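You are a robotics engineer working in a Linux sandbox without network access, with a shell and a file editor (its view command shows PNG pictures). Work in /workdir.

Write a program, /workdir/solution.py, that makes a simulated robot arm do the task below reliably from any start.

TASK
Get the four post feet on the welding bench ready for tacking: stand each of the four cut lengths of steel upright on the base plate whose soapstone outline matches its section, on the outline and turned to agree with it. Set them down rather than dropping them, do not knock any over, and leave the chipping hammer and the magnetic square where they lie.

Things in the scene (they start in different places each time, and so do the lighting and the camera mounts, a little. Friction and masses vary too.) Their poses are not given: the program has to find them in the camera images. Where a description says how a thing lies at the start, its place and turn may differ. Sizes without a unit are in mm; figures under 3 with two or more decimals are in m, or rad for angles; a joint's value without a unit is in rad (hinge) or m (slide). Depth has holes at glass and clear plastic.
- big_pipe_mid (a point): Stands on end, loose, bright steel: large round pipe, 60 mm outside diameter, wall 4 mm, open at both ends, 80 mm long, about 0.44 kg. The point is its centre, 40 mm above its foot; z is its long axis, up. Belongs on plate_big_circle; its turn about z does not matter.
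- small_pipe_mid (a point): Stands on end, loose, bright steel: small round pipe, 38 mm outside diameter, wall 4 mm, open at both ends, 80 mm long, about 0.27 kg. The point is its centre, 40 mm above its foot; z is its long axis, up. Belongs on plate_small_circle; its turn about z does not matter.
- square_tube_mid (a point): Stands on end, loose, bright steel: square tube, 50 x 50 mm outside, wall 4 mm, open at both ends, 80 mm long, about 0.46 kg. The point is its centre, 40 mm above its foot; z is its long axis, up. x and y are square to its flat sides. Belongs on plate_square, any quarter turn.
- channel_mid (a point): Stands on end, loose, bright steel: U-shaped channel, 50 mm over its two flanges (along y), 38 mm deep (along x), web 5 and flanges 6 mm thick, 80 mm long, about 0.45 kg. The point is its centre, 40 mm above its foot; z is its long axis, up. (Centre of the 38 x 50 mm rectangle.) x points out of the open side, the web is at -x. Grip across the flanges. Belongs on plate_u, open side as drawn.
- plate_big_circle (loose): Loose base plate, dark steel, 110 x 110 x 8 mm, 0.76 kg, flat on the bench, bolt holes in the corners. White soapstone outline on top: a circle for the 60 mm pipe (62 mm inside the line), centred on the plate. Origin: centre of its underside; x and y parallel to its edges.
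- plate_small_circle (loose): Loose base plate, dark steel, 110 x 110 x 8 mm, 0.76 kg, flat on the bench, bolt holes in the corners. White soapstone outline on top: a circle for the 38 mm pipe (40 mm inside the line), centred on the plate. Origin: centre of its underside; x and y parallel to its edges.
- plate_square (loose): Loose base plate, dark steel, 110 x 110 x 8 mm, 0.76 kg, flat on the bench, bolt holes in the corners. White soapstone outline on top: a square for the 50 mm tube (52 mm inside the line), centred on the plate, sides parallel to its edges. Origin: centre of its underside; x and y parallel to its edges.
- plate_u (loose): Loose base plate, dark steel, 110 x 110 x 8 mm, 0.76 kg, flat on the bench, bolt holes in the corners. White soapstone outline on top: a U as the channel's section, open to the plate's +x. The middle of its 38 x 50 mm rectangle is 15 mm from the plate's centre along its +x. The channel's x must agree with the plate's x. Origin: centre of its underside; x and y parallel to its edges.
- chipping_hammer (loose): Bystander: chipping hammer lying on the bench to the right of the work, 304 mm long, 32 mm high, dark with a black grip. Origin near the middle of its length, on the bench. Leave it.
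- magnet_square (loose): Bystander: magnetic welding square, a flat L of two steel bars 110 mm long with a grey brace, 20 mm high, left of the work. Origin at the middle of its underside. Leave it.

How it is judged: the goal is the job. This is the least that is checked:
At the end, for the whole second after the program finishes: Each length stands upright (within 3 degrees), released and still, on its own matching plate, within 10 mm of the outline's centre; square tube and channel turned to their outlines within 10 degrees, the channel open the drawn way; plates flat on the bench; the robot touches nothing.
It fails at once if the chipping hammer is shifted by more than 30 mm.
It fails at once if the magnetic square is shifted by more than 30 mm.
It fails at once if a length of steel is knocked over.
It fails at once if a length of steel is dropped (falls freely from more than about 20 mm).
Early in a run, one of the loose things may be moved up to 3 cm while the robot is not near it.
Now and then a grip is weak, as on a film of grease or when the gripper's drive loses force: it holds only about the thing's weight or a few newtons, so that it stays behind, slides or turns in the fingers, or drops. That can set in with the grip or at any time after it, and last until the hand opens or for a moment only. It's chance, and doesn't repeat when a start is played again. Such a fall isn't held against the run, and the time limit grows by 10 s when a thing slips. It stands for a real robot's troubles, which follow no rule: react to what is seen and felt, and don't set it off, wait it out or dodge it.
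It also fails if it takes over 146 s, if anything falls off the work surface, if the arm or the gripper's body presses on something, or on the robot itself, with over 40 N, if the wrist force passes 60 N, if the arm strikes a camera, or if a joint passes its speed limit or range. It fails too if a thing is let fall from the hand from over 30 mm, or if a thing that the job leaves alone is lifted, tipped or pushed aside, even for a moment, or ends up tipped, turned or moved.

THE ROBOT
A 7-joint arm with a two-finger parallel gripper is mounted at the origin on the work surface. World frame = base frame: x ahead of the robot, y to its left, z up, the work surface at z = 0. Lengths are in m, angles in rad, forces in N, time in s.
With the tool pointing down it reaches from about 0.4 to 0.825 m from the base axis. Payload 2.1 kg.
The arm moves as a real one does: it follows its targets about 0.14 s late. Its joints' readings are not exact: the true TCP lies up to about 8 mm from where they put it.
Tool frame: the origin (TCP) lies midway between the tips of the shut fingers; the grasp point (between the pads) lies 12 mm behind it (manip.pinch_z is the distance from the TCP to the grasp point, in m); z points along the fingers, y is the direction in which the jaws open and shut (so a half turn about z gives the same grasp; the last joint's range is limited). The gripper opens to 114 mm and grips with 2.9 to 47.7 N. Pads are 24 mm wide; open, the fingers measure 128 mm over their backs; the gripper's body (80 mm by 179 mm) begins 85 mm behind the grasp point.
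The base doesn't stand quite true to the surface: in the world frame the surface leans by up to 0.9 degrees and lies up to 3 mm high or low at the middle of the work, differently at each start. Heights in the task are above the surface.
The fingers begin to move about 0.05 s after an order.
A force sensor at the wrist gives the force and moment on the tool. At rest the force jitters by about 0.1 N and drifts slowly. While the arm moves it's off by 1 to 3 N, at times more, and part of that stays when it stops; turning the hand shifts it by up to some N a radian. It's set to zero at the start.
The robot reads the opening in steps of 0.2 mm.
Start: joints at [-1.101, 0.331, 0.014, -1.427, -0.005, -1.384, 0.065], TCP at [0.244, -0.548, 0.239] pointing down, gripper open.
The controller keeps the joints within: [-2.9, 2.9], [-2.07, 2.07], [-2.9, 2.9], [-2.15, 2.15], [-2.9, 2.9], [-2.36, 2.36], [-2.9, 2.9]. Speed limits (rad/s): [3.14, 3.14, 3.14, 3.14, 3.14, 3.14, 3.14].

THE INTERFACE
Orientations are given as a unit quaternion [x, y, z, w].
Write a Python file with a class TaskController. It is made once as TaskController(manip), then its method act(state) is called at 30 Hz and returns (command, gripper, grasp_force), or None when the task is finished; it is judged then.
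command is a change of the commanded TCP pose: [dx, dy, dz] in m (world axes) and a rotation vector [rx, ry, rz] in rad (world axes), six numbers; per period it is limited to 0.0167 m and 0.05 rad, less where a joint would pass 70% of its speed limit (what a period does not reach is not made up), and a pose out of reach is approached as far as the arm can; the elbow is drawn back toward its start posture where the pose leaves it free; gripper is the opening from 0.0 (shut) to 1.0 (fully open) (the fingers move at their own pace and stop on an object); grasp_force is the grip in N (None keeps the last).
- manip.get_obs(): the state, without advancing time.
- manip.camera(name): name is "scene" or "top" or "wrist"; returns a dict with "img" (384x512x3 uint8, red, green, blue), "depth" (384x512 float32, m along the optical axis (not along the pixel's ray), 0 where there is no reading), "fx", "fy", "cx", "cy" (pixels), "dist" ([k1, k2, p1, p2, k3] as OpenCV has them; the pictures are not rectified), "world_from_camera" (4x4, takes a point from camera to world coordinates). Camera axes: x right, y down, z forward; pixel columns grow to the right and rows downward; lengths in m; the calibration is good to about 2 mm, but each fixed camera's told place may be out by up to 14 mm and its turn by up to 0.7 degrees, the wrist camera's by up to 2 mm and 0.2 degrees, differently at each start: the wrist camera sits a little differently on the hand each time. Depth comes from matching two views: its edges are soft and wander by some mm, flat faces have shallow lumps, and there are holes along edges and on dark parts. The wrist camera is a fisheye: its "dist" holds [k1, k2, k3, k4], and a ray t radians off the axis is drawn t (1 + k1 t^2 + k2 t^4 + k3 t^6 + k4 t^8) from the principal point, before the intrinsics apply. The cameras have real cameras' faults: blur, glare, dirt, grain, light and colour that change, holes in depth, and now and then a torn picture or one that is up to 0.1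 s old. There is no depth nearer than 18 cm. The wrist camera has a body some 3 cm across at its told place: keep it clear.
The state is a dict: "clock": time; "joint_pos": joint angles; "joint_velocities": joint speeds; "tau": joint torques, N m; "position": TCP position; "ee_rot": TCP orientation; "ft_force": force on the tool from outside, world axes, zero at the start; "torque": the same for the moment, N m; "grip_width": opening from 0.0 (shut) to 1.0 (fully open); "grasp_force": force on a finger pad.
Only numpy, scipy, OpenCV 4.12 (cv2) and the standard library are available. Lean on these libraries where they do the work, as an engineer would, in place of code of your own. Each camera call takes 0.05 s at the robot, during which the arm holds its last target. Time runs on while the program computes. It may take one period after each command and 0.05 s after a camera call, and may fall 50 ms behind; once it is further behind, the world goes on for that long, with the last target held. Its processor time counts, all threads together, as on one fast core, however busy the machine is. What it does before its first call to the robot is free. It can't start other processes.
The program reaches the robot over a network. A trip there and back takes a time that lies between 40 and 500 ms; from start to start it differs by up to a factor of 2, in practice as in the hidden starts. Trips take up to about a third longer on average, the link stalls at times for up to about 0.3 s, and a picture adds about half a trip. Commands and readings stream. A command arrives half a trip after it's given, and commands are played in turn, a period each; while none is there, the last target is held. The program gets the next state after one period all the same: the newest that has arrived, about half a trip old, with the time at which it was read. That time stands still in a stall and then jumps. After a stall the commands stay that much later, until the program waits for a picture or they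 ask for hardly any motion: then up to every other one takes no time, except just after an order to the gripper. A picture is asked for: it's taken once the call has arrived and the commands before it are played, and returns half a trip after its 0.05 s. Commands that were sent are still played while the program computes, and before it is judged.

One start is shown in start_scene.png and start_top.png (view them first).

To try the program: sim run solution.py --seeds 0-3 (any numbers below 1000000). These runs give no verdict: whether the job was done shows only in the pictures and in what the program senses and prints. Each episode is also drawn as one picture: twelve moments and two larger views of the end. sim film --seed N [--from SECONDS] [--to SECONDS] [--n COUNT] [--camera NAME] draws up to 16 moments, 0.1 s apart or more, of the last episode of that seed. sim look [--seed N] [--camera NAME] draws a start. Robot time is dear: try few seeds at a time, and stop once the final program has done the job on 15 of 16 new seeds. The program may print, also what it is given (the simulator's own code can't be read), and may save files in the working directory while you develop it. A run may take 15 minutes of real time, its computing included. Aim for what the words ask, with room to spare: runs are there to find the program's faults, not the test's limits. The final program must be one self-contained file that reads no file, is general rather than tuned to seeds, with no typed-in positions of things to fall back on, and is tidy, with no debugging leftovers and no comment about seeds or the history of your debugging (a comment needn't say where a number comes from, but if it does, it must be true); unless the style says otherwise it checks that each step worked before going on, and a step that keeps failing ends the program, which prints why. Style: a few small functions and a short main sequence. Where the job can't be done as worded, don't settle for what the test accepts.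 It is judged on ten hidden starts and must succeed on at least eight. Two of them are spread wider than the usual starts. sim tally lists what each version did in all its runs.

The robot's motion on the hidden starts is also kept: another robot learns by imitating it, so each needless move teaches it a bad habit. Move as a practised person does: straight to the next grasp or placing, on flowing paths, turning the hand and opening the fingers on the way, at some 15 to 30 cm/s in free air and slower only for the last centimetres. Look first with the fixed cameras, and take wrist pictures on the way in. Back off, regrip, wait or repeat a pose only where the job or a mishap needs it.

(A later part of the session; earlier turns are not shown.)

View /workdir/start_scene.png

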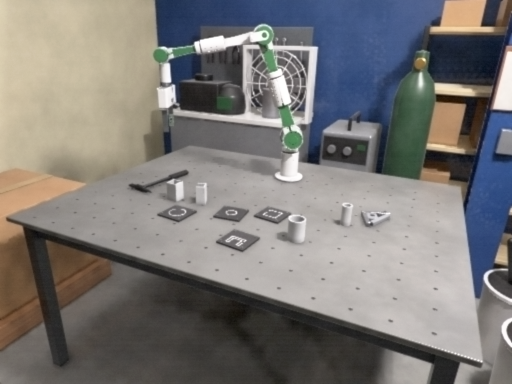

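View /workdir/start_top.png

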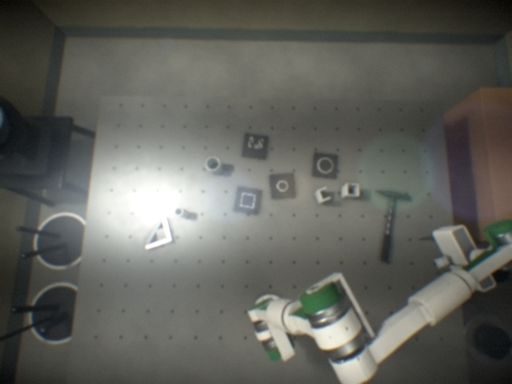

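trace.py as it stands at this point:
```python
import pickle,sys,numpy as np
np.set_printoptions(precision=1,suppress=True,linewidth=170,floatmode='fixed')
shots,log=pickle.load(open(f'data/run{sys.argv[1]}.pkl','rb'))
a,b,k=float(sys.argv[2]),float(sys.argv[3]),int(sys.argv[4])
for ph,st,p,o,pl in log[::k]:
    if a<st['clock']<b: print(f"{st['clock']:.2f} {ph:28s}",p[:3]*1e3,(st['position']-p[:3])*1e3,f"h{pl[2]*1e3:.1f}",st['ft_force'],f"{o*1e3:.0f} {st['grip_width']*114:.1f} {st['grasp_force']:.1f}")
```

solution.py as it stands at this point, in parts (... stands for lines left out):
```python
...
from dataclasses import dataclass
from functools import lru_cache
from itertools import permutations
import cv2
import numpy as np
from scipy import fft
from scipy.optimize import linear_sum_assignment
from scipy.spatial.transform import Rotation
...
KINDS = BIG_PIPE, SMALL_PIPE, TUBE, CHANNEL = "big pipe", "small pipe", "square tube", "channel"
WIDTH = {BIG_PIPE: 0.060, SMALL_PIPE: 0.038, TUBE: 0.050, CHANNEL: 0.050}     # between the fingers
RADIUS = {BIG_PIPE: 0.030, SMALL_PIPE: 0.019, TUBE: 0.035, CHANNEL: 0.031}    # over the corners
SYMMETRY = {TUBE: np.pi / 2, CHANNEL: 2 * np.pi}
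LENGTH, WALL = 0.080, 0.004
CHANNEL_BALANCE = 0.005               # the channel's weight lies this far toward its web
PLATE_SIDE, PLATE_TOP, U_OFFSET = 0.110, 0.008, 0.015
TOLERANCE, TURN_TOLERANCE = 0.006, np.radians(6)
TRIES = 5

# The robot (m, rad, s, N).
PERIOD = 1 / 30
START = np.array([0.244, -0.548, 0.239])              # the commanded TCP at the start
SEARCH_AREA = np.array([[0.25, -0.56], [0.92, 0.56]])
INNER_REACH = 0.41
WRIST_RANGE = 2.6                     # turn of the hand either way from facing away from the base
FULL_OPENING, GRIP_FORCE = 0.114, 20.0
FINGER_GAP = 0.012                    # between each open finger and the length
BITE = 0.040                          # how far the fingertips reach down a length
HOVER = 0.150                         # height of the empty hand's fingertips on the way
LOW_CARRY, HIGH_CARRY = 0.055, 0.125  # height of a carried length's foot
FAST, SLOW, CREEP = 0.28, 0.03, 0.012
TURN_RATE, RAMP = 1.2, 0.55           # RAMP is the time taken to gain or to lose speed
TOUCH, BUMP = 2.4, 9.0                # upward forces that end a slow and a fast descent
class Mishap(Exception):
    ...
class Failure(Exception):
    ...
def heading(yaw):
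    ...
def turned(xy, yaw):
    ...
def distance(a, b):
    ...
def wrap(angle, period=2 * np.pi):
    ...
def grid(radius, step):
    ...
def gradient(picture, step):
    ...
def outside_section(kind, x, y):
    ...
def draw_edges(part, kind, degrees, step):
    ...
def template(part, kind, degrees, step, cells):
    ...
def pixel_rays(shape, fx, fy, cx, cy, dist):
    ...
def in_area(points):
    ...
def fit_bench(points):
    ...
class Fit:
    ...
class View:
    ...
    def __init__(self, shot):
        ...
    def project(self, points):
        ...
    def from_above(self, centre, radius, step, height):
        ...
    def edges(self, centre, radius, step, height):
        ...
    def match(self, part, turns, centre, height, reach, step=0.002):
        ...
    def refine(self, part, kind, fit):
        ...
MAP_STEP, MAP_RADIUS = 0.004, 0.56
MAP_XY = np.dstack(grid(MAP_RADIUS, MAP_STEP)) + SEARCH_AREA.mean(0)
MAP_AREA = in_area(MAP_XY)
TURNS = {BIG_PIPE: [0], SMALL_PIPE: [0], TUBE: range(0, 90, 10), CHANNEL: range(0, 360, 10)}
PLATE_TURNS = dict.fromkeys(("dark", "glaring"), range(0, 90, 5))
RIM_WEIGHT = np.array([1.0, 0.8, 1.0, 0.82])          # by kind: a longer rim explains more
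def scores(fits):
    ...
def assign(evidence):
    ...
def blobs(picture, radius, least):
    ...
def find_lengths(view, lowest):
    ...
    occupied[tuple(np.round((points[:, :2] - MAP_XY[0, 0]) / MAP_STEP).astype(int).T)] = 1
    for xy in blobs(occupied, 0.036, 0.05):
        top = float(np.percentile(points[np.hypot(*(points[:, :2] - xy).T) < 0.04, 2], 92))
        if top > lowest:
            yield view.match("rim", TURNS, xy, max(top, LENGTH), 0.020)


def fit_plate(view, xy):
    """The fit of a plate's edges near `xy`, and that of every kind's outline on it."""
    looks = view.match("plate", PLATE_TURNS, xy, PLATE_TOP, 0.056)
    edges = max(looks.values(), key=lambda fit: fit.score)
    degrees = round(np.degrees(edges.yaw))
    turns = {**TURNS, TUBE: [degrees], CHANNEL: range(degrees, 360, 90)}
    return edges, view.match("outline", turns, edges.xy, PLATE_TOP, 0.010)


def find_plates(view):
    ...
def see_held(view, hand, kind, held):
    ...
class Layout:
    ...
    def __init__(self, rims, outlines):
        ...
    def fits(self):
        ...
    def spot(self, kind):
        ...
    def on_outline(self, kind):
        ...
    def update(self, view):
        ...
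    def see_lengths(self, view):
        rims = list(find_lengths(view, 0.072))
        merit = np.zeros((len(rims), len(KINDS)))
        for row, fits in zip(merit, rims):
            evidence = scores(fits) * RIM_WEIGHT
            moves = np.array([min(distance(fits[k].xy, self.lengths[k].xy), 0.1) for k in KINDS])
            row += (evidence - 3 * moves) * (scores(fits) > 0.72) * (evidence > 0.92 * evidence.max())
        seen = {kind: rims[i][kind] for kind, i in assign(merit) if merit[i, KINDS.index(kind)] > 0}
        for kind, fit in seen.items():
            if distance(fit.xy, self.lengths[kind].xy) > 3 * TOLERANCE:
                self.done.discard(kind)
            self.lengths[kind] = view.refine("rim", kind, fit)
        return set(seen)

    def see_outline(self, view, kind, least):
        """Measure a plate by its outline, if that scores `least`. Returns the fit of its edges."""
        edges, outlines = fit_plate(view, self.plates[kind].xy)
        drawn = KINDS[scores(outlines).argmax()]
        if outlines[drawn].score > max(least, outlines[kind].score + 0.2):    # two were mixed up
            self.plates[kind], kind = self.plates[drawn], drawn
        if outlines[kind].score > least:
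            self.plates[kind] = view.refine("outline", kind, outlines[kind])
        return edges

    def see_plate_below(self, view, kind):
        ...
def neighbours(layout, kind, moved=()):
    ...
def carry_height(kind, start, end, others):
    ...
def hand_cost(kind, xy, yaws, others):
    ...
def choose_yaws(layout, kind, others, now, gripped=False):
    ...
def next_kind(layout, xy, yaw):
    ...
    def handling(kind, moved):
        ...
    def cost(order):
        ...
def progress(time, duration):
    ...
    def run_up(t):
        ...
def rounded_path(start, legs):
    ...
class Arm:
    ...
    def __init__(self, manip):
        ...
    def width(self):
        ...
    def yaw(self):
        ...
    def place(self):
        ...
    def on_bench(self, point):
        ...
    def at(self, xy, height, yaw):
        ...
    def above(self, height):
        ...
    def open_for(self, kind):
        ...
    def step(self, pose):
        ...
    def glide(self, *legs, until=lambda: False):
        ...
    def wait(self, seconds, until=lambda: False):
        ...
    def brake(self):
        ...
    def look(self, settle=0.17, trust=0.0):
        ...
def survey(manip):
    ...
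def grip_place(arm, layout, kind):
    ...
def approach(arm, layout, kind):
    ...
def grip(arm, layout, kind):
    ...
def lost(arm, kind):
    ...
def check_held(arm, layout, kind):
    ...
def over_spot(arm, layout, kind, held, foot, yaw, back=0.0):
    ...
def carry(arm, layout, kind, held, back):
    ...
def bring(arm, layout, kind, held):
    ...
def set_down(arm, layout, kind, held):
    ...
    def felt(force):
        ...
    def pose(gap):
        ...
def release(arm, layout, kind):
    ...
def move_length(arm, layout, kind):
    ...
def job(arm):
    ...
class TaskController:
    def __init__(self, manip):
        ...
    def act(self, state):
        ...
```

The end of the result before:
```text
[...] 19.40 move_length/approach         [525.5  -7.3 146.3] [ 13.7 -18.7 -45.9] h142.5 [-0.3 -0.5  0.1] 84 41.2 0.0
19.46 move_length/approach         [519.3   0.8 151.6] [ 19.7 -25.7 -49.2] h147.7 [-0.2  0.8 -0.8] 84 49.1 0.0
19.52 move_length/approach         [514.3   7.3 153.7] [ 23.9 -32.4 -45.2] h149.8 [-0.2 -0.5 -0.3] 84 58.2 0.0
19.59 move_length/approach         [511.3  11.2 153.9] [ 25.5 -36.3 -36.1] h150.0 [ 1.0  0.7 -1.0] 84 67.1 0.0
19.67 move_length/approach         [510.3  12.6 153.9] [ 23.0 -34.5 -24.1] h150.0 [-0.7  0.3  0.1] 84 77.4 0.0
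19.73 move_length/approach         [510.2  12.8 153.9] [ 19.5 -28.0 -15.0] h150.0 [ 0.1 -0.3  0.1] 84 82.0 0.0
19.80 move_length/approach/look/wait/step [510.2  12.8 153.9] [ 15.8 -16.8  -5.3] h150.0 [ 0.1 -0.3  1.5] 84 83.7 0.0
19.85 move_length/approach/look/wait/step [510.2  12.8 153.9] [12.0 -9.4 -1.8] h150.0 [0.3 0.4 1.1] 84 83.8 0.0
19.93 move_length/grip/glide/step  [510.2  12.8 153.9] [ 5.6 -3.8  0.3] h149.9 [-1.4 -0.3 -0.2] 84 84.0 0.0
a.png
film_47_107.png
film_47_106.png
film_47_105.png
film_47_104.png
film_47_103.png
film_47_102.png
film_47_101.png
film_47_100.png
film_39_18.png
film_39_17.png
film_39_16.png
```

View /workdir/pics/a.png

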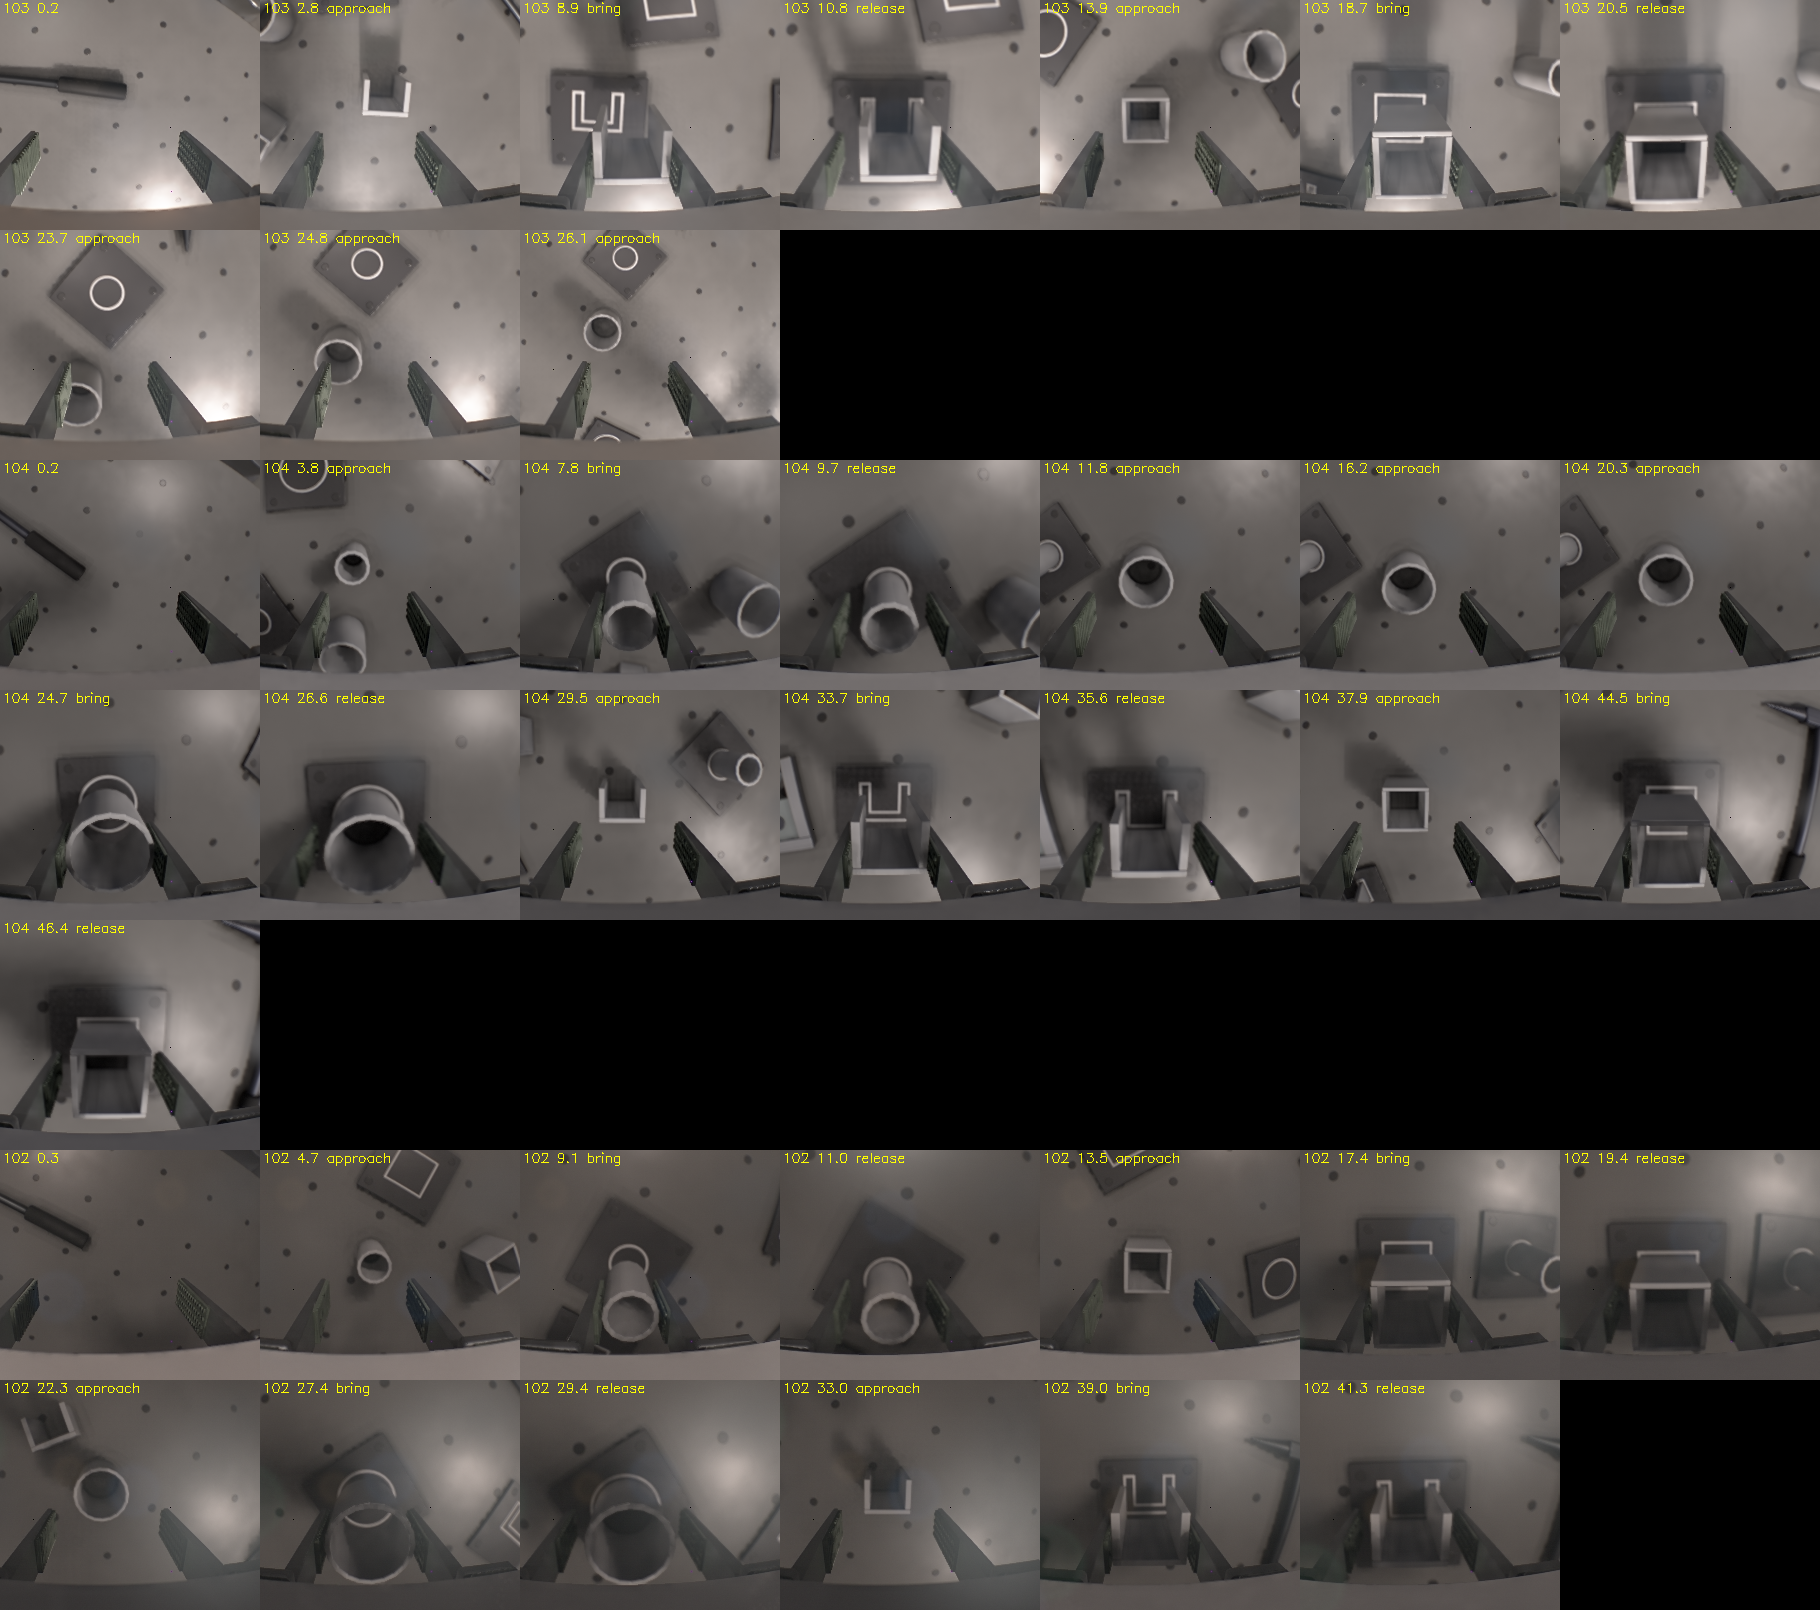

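```bash
cd /workdir; cat > t8.py <<'E'
from solution import *
import pickle,sys
np.set_printoptions(precision=3,suppress=True,linewidth=190)
shots,log=pickle.load(open(f'data/run{sys.argv[1]}.pkl','rb'))
c=shots[1][2]; v=View(c)
for f in find_lengths(v,.05): print(f[TUBE].xy,scores(f),f[TUBE].height)
for f in find_plates(v): print(f[TUBE].xy,scores(f))
lay=Layout(list(find_lengths(v,.05)),find_plates(v)); print(lay.lengths)
for n,ph,c2,st,i in shots:
    if 'approach' in ph:
        w=View(c2); print(st['clock'],[(f[TUBE].xy,scores(f)) for f in find_lengths(w,.072)],lay.update(w),[(k,f.xy) for k,f in lay.lengths.items()])
h=cv2.applyColorMap(np.clip(np.sqrt(np.clip(v.height+.005,0,1)/.12)*255,0,255).astype('u1'),cv2.COLORMAP_TURBO); h[c['depth']==0]=0
cv2.imwrite('pics/a.png',cv2.resize(np.vstack([c['img'][90:290,100:460,::-1],h[90:290,100:460]]),None,fx=3,fy=3,interpolation=0))
E
python3 t8.py 103; python3 - <<'E'
import pickle,numpy as np
np.set_printoptions(precision=2,suppress=True,linewidth=190)
for s in (104,106,107):
    shots,log=pickle.load(open(f'/workdir/data/run{s}.pkl','rb'))
    V=np.array([l[1]['joint_velocities'] for l in log]); i=abs(V).max(1).argmax()
    for l in log[i-12:i+6:3]: print(s,round(l[1]['clock'],2),l[0],l[1]['joint_velocities'],l[1]['joint_pos'],l[2])
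E
python3 trace.py 105 23.2 24.5 2;python3 trace.py 107 31.5 32.8 2
```

View /workdir/pics/a.png

```text
[ 0.547 -0.158] [0.791 0.199 0.413 0.524] 0.08
[ 0.427 -0.064] [0.479 0.333 0.984 1.084] 0.08
[ 0.397 -0.238] [0.301 0.338 0.535 0.97 ] 0.08
[0.699 0.094] [0.251 0.732 0.284 0.482] 0.08
[ 0.543 -0.292] [0.105 0.566 0.117 0.111]
[0.559 0.348] [0.089 0.189 0.143 0.319]
[0.467 0.102] [0.64  0.188 0.297 0.087]
[0.677 0.248] [0.296 0.157 0.512 0.148]
{'big pipe': Fit(score=0.7910483479499817, xy=array([ 0.547, -0.156]), yaw=np.float64(0.0), height=0.08), 'square tube': Fit(score=0.9839097261428833, xy=array([ 0.427, -0.064]), yaw=np.float64(0.3490658503988659), height=0.08), 'channel': Fit(score=0.9698024988174438, xy=array([ 0.391, -0.234]), yaw=np.float64(5.759586531581287), height=0.08), 'small pipe': Fit(score=0.7322006225585938, xy=array([0.703, 0.084]), yaw=np.float64(0.0), height=0.08)}
2.825 [(array([ 0.555, -0.186]), array([1.351, 0.365, 0.537, 0.714])), (array([ 0.405, -0.266]), array([0.412, 0.463, 0.804, 1.465])), (array([0.715, 0.048]), array([0.267, 0.745, 0.3  , 0.46 ])), (array([ 0.433, -0.09 ]), array([0.284, 0.427, 1.02 , 1.017]))] {'channel', 'small pipe', 'big pipe', 'square tube'} [('big pipe', array([ 0.556, -0.183])), ('square tube', array([ 0.433, -0.09 ])), ('channel', array([ 0.399, -0.262])), ('small pipe', array([0.713, 0.061]))]
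13.9083 [(array([ 0.557, -0.178]), array([1.428, 0.432, 0.567, 0.736])), (array([ 0.435, -0.088]), array([0.395, 0.514, 1.367, 1.37 ])), (array([0.591, 0.348]), array([0.249, 0.443, 0.468, 0.74 ])), (array([ 0.575, -0.228]), array([0.221, 0.886, 0.259, 0.4  ]))] {'small pipe', 'channel', 'square tube', 'big pipe'} [('big pipe', array([ 0.557, -0.182])), ('square tube', array([ 0.435, -0.088])), ('channel', array([0.585, 0.35 ])), ('small pipe', array([ 0.545, -0.255]))]
23.7167 [(array([ 0.553, -0.182]), array([0.771, 0.371, 0.405, 0.645]))] {'big pipe'} [('big pipe', array([ 0.558, -0.182])), ('square tube', array([ 0.435, -0.088])), ('channel', array([0.585, 0.35 ])), ('small pipe', array([ 0.545, -0.255]))]
24.8167 [(array([ 0.559, -0.186]), array([1.164, 0.477, 0.507, 0.683]))] {'big pipe'} [('big pipe', array([ 0.558, -0.182])), ('square tube', array([ 0.435, -0.088])), ('channel', array([0.585, 0.35 ])), ('small pipe', array([ 0.545, -0.255]))]
26.1333 [(array([ 0.559, -0.184]), array([1.421, 0.376, 0.465, 0.626]))] {'big pipe'} [('big pipe', array([ 0.558, -0.182])), ('square tube', array([ 0.435, -0.088])), ('channel', array([0.585, 0.35 ])), ('small pipe', array([ 0.545, -0.255]))]
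104 13.96 move_length/bring/carry/glide/step [ 0.01  0.   -0.01  0.    0.   -0.   -0.  ] [ 0.11  0.34 -0.03 -1.89  0.02 -0.91  1.22] [ 0.52  0.01  0.09 -1.15  0.01  0.01]
104 14.07 move_length/bring/carry/glide/step [ 0.01 -0.07  0.    0.06 -0.02 -0.23  0.  ] [ 0.11  0.34 -0.03 -1.89  0.02 -0.91  1.21] [ 0.52  0.01  0.1  -1.15  0.01  0.01]
104 14.18 move_length/bring/carry/glide/step [ 0.02 -0.19 -0.01  0.14  0.01 -0.37  0.01] [ 0.11  0.33 -0.03 -1.88  0.02 -0.95  1.21] [ 0.52  0.    0.1  -1.15  0.01  0.01]
104 14.27 move_length/bring/carry/glide/step [ 0.01 -0.19 -0.02  0.16 -0.01 -0.23  0.01] [ 0.11  0.31 -0.04 -1.86  0.02 -0.97  1.21] [ 0.53 -0.01  0.1  -1.15  0.01  0.01]
104 14.37 move_length/bring/carry/glide/step [ 0.   -0.14 -0.02  0.13 -0.02 -0.29 -0.91] [ 0.11  0.29 -0.04 -1.85  0.02 -1.    1.22] [ 0.54 -0.02  0.1  -1.15  0.01  0.01]
104 14.47 move_length/bring/carry/glide/step [-0.03 -0.01 -0.    0.11 -0.11 -0.17 -0.17] [ 0.11  0.28 -0.04 -1.84  0.02 -1.02  1.22] [ 0.55 -0.04  0.1  -1.15  0.01  0.01]
106 18.36 move_length/approach [ 0.08 -0.06 -0.    0.29 -0.02 -0.41  0.46] [-0.19  0.17 -0.08 -1.88  0.03 -1.08 -0.39] [ 0.51 -0.12  0.15 -0.18 -0.02  0.01]
106 18.46 move_length/approach [ 0.1   0.08  0.04  0.33 -0.02 -0.21  0.83] [-0.18  0.17 -0.07 -1.85  0.03 -1.11 -0.32] [ 0.54 -0.11  0.15 -0.3  -0.01  0.01]
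106 18.56 move_length/approach [ 0.21  0.25  0.02  0.38 -0.01 -0.13  1.19] [-0.16  0.19 -0.07 -1.82  0.02 -1.13 -0.22] [ 0.56 -0.1   0.15 -0.42 -0.01  0.01]
106 18.67 move_length/approach [ 0.26  0.36  0.1   0.47 -0.   -0.12  1.42] [-0.14  0.22 -0.07 -1.77  0.02 -1.14 -0.08] [ 0.59 -0.08  0.15 -0.54 -0.01  0.01]
106 18.76 move_length/approach [ 0.36  0.39  0.03  0.52 -0.01 -0.08  1.54] [-0.11  0.26 -0.06 -1.73  0.02 -1.15  0.06] [ 0.61 -0.07  0.16 -0.66 -0.01  0.01]
106 18.86 move_length/approach [ 0.26  0.41 -0.    0.57  0.01 -0.18  1.47] [-0.08  0.3  -0.06 -1.67  0.02 -1.16  0.21] [ 0.64 -0.06  0.16 -0.78 -0.01  0.02]
107 6.34 move_length/bring/carry/glide/step [ 0.31  0.   -0.08  0.01  0.02 -0.04  0.84] [-0.31  0.31  0.08 -1.79 -0.04 -1.04 -1.15] [ 0.54 -0.1   0.1   0.68  0.   -0.01]
107 6.44 move_length/bring/carry/glide/step [ 0.45 -0.   -0.06  0.02  0.03 -0.04  1.2 ] [-0.27  0.31  0.08 -1.79 -0.04 -1.04 -1.05] [ 0.55 -0.07  0.1   0.57 -0.   -0.01]
107 6.54 move_length/bring/carry/glide/step [ 0.53  0.02 -0.06  0.06  0.02 -0.03  1.45] [-0.22  0.31  0.07 -1.78 -0.03 -1.04 -0.91] [ 0.56 -0.05  0.1   0.46 -0.   -0.01]
107 6.63 move_length/bring/carry/glide/step [ 0.55  0.06 -0.01  0.09  0.02 -0.01  1.54] [-0.17  0.32  0.07 -1.78 -0.03 -1.05 -0.78] [ 0.56 -0.02  0.1   0.35 -0.   -0.01]
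107 6.74 move_length/bring/carry/glide/step [ 0.61  0.09 -0.07  0.13  0.01  0.02  1.65] [-0.11  0.32  0.06 -1.77 -0.03 -1.04 -0.6 ] [ 0.57  0.01  0.1   0.24 -0.   -0.01]
107 6.83 move_length/bring/carry/glide/step [ 0.54  0.11 -0.08  0.16  0.01 -0.06  1.47] [-0.06  0.33  0.06 -1.75 -0.03 -1.05 -0.46] [ 0.58  0.03  0.1   0.13 -0.   -0.01]
23.24 move_length/grip/wait/step   [568.0 404.1  48.0] [0.1 0.0 0.3] h40.3 [-2.3 -1.0  0.1] 0 60.4 0.0
23.31 move_length/grip/wait/step   [568.0 404.1  48.0] [ 0.1 -0.0  0.2] h40.3 [-2.7 -1.3  0.0] 0 51.6 0.0
23.37 move_length/bring/carry/glide/step [568.0 404.1  48.2] [ 0.1  0.0 -0.1] h40.6 [-2.7 -1.0  0.5] 0 50.1 20.0
23.44 move_length/bring/carry/glide/step [568.0 404.1  49.9] [ 0.1  0.1 -1.8] h42.3 [-2.3 -0.9  0.8] 0 50.1 20.0
23.52 move_length/bring/carry/glide/step [568.0 404.0  54.2] [ 0.0  0.1 -6.1] h46.6 [-2.0 -1.0  0.7] 0 50.1 20.0
23.58 move_length/bring/carry/glide/step [568.0 404.0  61.8] [  0.1   0.1 -13.7] h54.2 [-2.3 -0.9  1.2] 0 50.1 20.0
23.64 move_length/bring/carry/glide/step [568.0 403.9  73.0] [  0.1   0.2 -24.9] h65.4 [-2.2 -0.7  1.6] 0 50.1 20.0
23.71 move_length/bring/carry/glide/step [567.9 403.9  87.1] [  0.1   0.2 -39.0] h79.5 [-2.2 -0.6  1.8] 0 50.1 20.0
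23.78 move_length/bring/carry/glide/step [567.9 403.8 103.2] [  0.1   0.3 -55.1] h95.6 [-2.1 -0.5  1.9] 0 50.1 20.0
23.85 move_length/bring/carry/glide/step [567.9 403.7 119.9] [  0.1   0.4 -71.8] h112.3 [-1.7 -0.5  1.5] 0 50.1 20.0
23.90 move_length/bring/carry/glide/step [567.9 403.6 135.8] [ -0.1   0.3 -87.7] h128.2 [-1.1 -0.3  0.8] 0 50.1 20.0
23.98 move_length/bring/carry/glide/step [567.8 403.5 149.6] [  -2.5   -1.1 -101.1] h142.0 [-1.7 -0.3 -3.4] 0 50.1 20.0
24.05 move_length/bring/carry/glide/step [567.8 402.9 160.2] [  -3.7   -1.3 -107.5] h152.6 [-4.0 -0.7 -3.9] 0 50.1 20.0
24.12 move_length/bring/carry/glide/step [567.8 400.7 167.3] [  -2.9    1.1 -104.4] h159.7 [-2.8 -1.9 -3.1] 0 50.1 20.0
24.18 move_length/bring/carry/glide/step [567.8 395.7 171.2] [ -2.0   6.2 -94.5] h163.6 [-2.9  0.4 -1.8] 0 50.1 20.0
24.25 move_length/bring/carry/check_held/brake/step [567.9 388.9 172.9] [ -1.3  13.0 -80.7] h165.3 [-1.5 -1.9 -0.1] 74 42.5 0.0
24.31 move_length/bring/carry/check_held/brake/step [567.9 384.5 173.9] [ -0.1  17.9 -66.6] h166.4 [-0.5 -1.8 -1.9] 74 26.7 0.0
24.38 move_length/bring/carry/check_held/brake/step [567.9 382.7 174.4] [  0.2  20.0 -48.6] h166.9 [-1.9 -3.3 -0.9] 74 7.8 0.0
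24.45 move_length/approach         [567.8 383.0 174.1] [  0.3  19.9 -33.7] h166.6 [-2.9 -2.1 -0.2] 74 1.9 0.0
31.53 move_length/grip/wait/step   [385.8 294.9  42.4] [-0.0  0.0  1.7] h40.3 [0.9 0.7 0.1] 0 74.1 0.0
31.60 move_length/grip/wait/step   [385.8 294.9  42.4] [0.0 0.1 0.7] h40.3 [0.6 0.9 0.2] 0 73.5 0.0
31.66 move_length/grip/wait/step   [385.8 294.9  42.4] [0.1 0.1 0.4] h40.3 [0.8 1.1 0.3] 0 68.5 0.0
31.73 move_length/grip/wait/step   [385.8 294.9  42.4] [0.0 0.1 0.1] h40.3 [ 0.5  0.9 -0.0] 0 59.4 0.0
31.80 move_length/grip/wait/step   [385.8 294.9  42.4] [-0.8 -0.9 -0.0] h40.3 [ 0.8  0.3 -0.3] 0 50.4 0.3
31.87 move_length/bring/carry/glide/step [385.8 294.9  42.7] [-1.0 -1.0 -0.4] h40.7 [0.6 0.7 1.4] 0 50.1 20.0
31.93 move_length/bring/carry/glide/step [385.8 294.9  45.2] [-0.9 -1.0 -2.8] h43.1 [0.8 1.1 2.6] 0 50.1 20.0
31.99 move_length/bring/carry/glide/step [385.7 294.8  50.9] [-1.0 -1.0 -8.6] h48.8 [0.8 1.1 3.6] 0 50.1 20.0
32.07 move_length/bring/carry/glide/step [385.7 294.8  59.8] [ -0.9  -0.9 -17.9] h57.8 [0.7 0.9 1.0] 0 50.1 10.3
32.13 move_length/bring/carry/glide/step [385.6 294.8  70.6] [ -0.8  -0.9 -28.8] h68.6 [ 0.8  0.9 -0.2] 0 50.1 9.7
32.19 move_length/bring/carry/glide/step [385.6 294.7  81.3] [ -0.8  -0.8 -39.0] h79.2 [ 0.6  0.4 -1.3] 0 50.1 9.7
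32.27 move_length/bring/carry/glide/step [385.6 294.7  89.7] [ -0.7  -0.9 -43.4] h87.7 [ 1.2  1.2 -1.7] 0 50.1 9.7
32.33 move_length/bring/carry/glide/step [386.3 294.8  94.9] [ -1.2  -1.1 -40.8] h92.8 [ 1.1  1.6 -1.6] 0 50.1 9.7
32.40 move_length/bring/carry/glide/step [388.9 295.2  96.8] [ -3.6  -1.6 -33.0] h94.8 [ 0.0  1.3 -2.0] 0 50.1 9.7
32.47 move_length/bring/carry/glide/step [394.1 296.0  97.1] [ -8.8  -2.5 -23.0] h95.0 [ 0.4  0.1 -1.1] 0 50.1 9.7
32.52 move_length/bring/carry/glide/step [402.4 297.2  97.1] [-17.1  -3.5 -15.1] h95.0 [-0.8 -0.3  1.2] 0 48.7 4.3
32.60 move_length/bring/carry/check_held/brake/step [409.2 298.2  97.2] [-22.2  -2.7  -7.1] h95.0 [0.1 0.9 0.7] 74 28.3 0.0
32.66 move_length/bring/carry/check_held/brake/step [413.0 298.8  97.2] [-25.8  -2.6  -3.5] h95.0 [ 0.1  1.8 -0.3] 74 12.7 0.0
32.73 move_length/approach         [413.8 298.9  97.2] [-23.1  -3.1  -0.4] h95.0 [-0.1  1.1  0.2] 74 2.5 0.0
```

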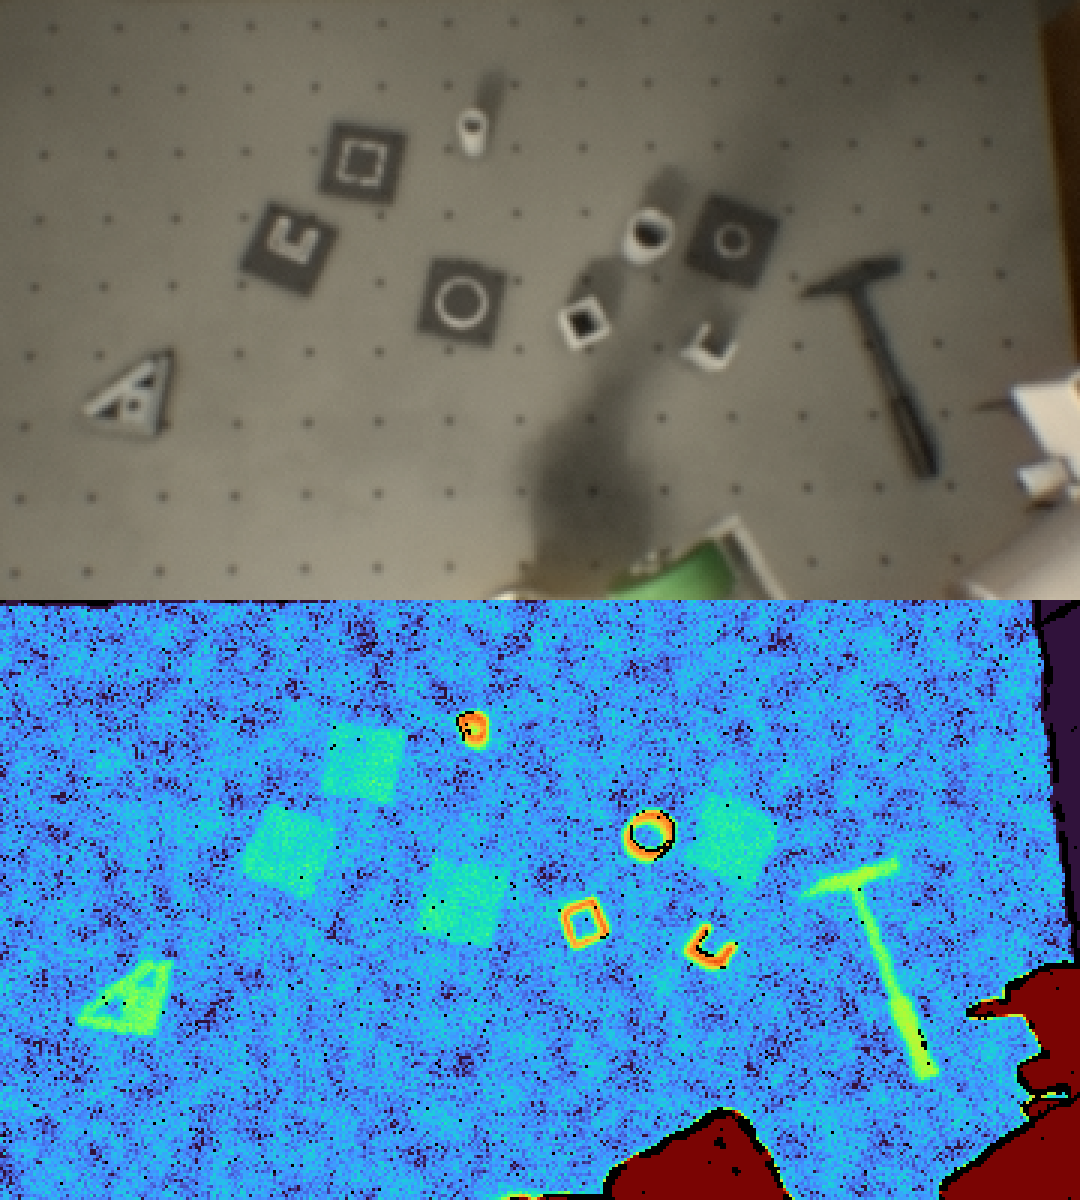

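```bash
cd /workdir; python3 - <<'E'
s=open('solution.py').read()
def rep(a,b):
    global s
    assert s.count(a)==1,(a,s.count(a)); s=s.replace(a,b)
a=s.index("        rims = list(find_lengths(view, 0.072))"); b=s.index("        seen = {kind: rims")
s=s[:a]+'''        rims = list(find_lengths(view, 0.072))
        merit = np.reshape([self.merit(view, kind, fits) for fits in rims for kind in KINDS], (-1, len(KINDS)))
'''+s[b:]
rep('''    def see_outline(''','''    def merit(self, view, kind, fits):
        """How strongly a rim suggests this length, or 0; the further it is from there, the clearer it must be."""
        evidence = scores(fits) * RIM_WEIGHT
        own, moved = evidence[KINDS.index(kind)], distance(fits[kind].xy, self.lengths[kind].xy)
        clear = fits[kind].score > (0.72 if moved < 0.07 else 1.0) and own > 0.92 * evidence.max()
        return own - 3 * min(moved, 0.1) if clear and stands_high(view, kind, fits[kind]) else 0.0

    def see_outline(''')
rep('''def fit_plate(''','''def stands_high(view, kind, rim):
    """Whether the depth along a rim bears it out; an outline on a plate can look just like one."""
    _, height, known = view.from_above(rim.xy, 0.040, 0.002, rim.height)
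    outside = outside_section(kind, *turned(grid(0.040, 0.002).T, -rim.yaw).T)
    wall = height[(outside < 0) & (outside > -WALL) & (known > 0)]
    return len(wall) > 10 and np.mean(wall > rim.height - 0.03) > 0.6


def fit_plate(''')
rep("0.114, 20.0","0.114, 15.0")
open('solution.py','w').write(s)
E
cat > t9.py <<'E'
from solution import *
import pickle,sys,glob
rows=[]
for f in sorted(glob.glob('data/run*.pkl')):
    shots,log=pickle.load(open(f,'rb'))
    for n,ph,c,st,i in shots:
        if 'approach' not in ph: continue
        v=View(c)
        for F in find_lengths(v,.072):
            k=KINDS[np.argmax(scores(F)*RIM_WEIGHT)]; r=F[k]
            if r.score<.6: continue
            _, height, known = v.from_above(r.xy, 0.040, 0.002, r.height)
            o = outside_section(k, *turned(grid(0.040, 0.002).T, -r.yaw).T); w=height[(o<0)&(o>-WALL)&(known>0)]
            rows.append((distance(r.xy,st['position'][:2]),r.score,np.mean(w>r.height-.03) if len(w) else 0,len(w),f[8:-4],round(st['clock'],1),k))
near=[r for r in rows if r[0]<.05]; print(len(near),len(rows))
print('near low score',*sorted(near,key=lambda r:r[1])[:6],sep='\n'); print('near low frac',*sorted(near,key=lambda r:r[2])[:6],sep='\n')
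print('far low frac',*sorted([r for r in rows if r[0]>.05],key=lambda r:r[2])[:12],sep='\n')
E
python3 t9.py | sed 's/np.float64//'; python3 t8.py 103 | tail -4 | cut -c1-2000 | sed 's/.*)] {/{/'
```

```text
109 279
near low score
(0.044468746037151355, 1.1638057231903076, (0.975609756097561), 123, '103', 24.8, 'big pipe')
(0.01107115478771385, 1.2146879434585571, (0.8392857142857143), 168, '10', 22.9, 'square tube')
(0.00496783769151882, 1.2482167482376099, (0.8220858895705522), 163, '11', 10.8, 'square tube')
(0.005235086670755419, 1.2506152391433716, (0.8888888888888888), 153, '4', 11.5, 'square tube')
(0.002905245614404515, 1.2534871101379395, (0.696078431372549), 102, '4', 19.1, 'small pipe')
(0.023492131490958915, 1.253962755203247, (0.8148148148148148), 108, '11', 2.4, 'small pipe')
near low frac
(0.002905245614404515, 1.2534871101379395, (0.696078431372549), 102, '4', 19.1, 'small pipe')
(0.002963563144346997, 1.352988839149475, (0.7961165048543689), 103, '10', 32.4, 'small pipe')
(0.006913038398925182, 1.4014291763305664, (0.8018867924528302), 106, '12', 55.3, 'small pipe')
(0.006563947328493947, 1.3599992990493774, (0.8037383177570093), 107, '100', 13.1, 'small pipe')
(0.010670908662409023, 1.2989040613174438, (0.8040540540540541), 148, '102', 22.3, 'big pipe')
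(0.008426318396744648, 1.3954696655273438, (0.8066666666666666), 150, '107', 12.4, 'big pipe')
far low frac
(0.20021002064936838, 0.8860470056533813, (0.0), 116, '103', 13.9, 'small pipe')
(0.2175324273313621, 0.6251199841499329, (0.45588235294117646), 136, '16', 36.7, 'channel')
(0.29755887821576715, 0.9348450899124146, (0.6981132075471698), 106, '104', 37.9, 'small pipe')
(0.25491605315054017, 0.8824930787086487, (0.75), 88, '102', 13.5, 'small pipe')
(0.3227142762526838, 1.038781762123108, (0.7549019607843137), 102, '6', 14.4, 'small pipe')
(0.10481689308341173, 1.3230149745941162, (0.7904761904761904), 105, '105', 21.4, 'small pipe')
(0.3570674537677634, 0.8908578157424927, (0.7924528301886793), 106, '100', 3.8, 'small pipe')
(0.2837309313829475, 1.054792046546936, (0.7931034482758621), 116, '2', 18.9, 'small pipe')
(0.1459963543718311, 1.231006383895874, (0.7964601769911505), 113, '104', 29.5, 'small pipe')
(0.12382934621342492, 1.2895961999893188, (0.8), 105, '4', 28.1, 'small pipe')
(0.3262309522689708, 0.9916423559188843, (0.8054054054054054), 185, '8', 29.0, 'square tube')
(0.26520101545734737, 1.197192907333374, (0.808695652173913), 115, '16', 3.7, 'small pipe')
{'square tube', 'big pipe'} [('big pipe', array([ 0.557, -0.182])), ('square tube', array([ 0.435, -0.088])), ('channel', array([ 0.399, -0.262])), ('small pipe', array([0.713, 0.061]))]
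{'big pipe'} [('big pipe', array([ 0.558, -0.182])), ('square tube', array([ 0.435, -0.088])), ('channel', array([ 0.399, -0.262])), ('small pipe', array([0.713, 0.061]))]
{'big pipe'} [('big pipe', array([ 0.558, -0.182])), ('square tube', array([ 0.435, -0.088])), ('channel', array([ 0.399, -0.262])), ('small pipe', array([0.713, 0.061]))]
{'big pipe'} [('big pipe', array([ 0.558, -0.182])), ('square tube', array([ 0.435, -0.088])), ('channel', array([ 0.399, -0.262])), ('small pipe', array([0.713, 0.061]))]
```

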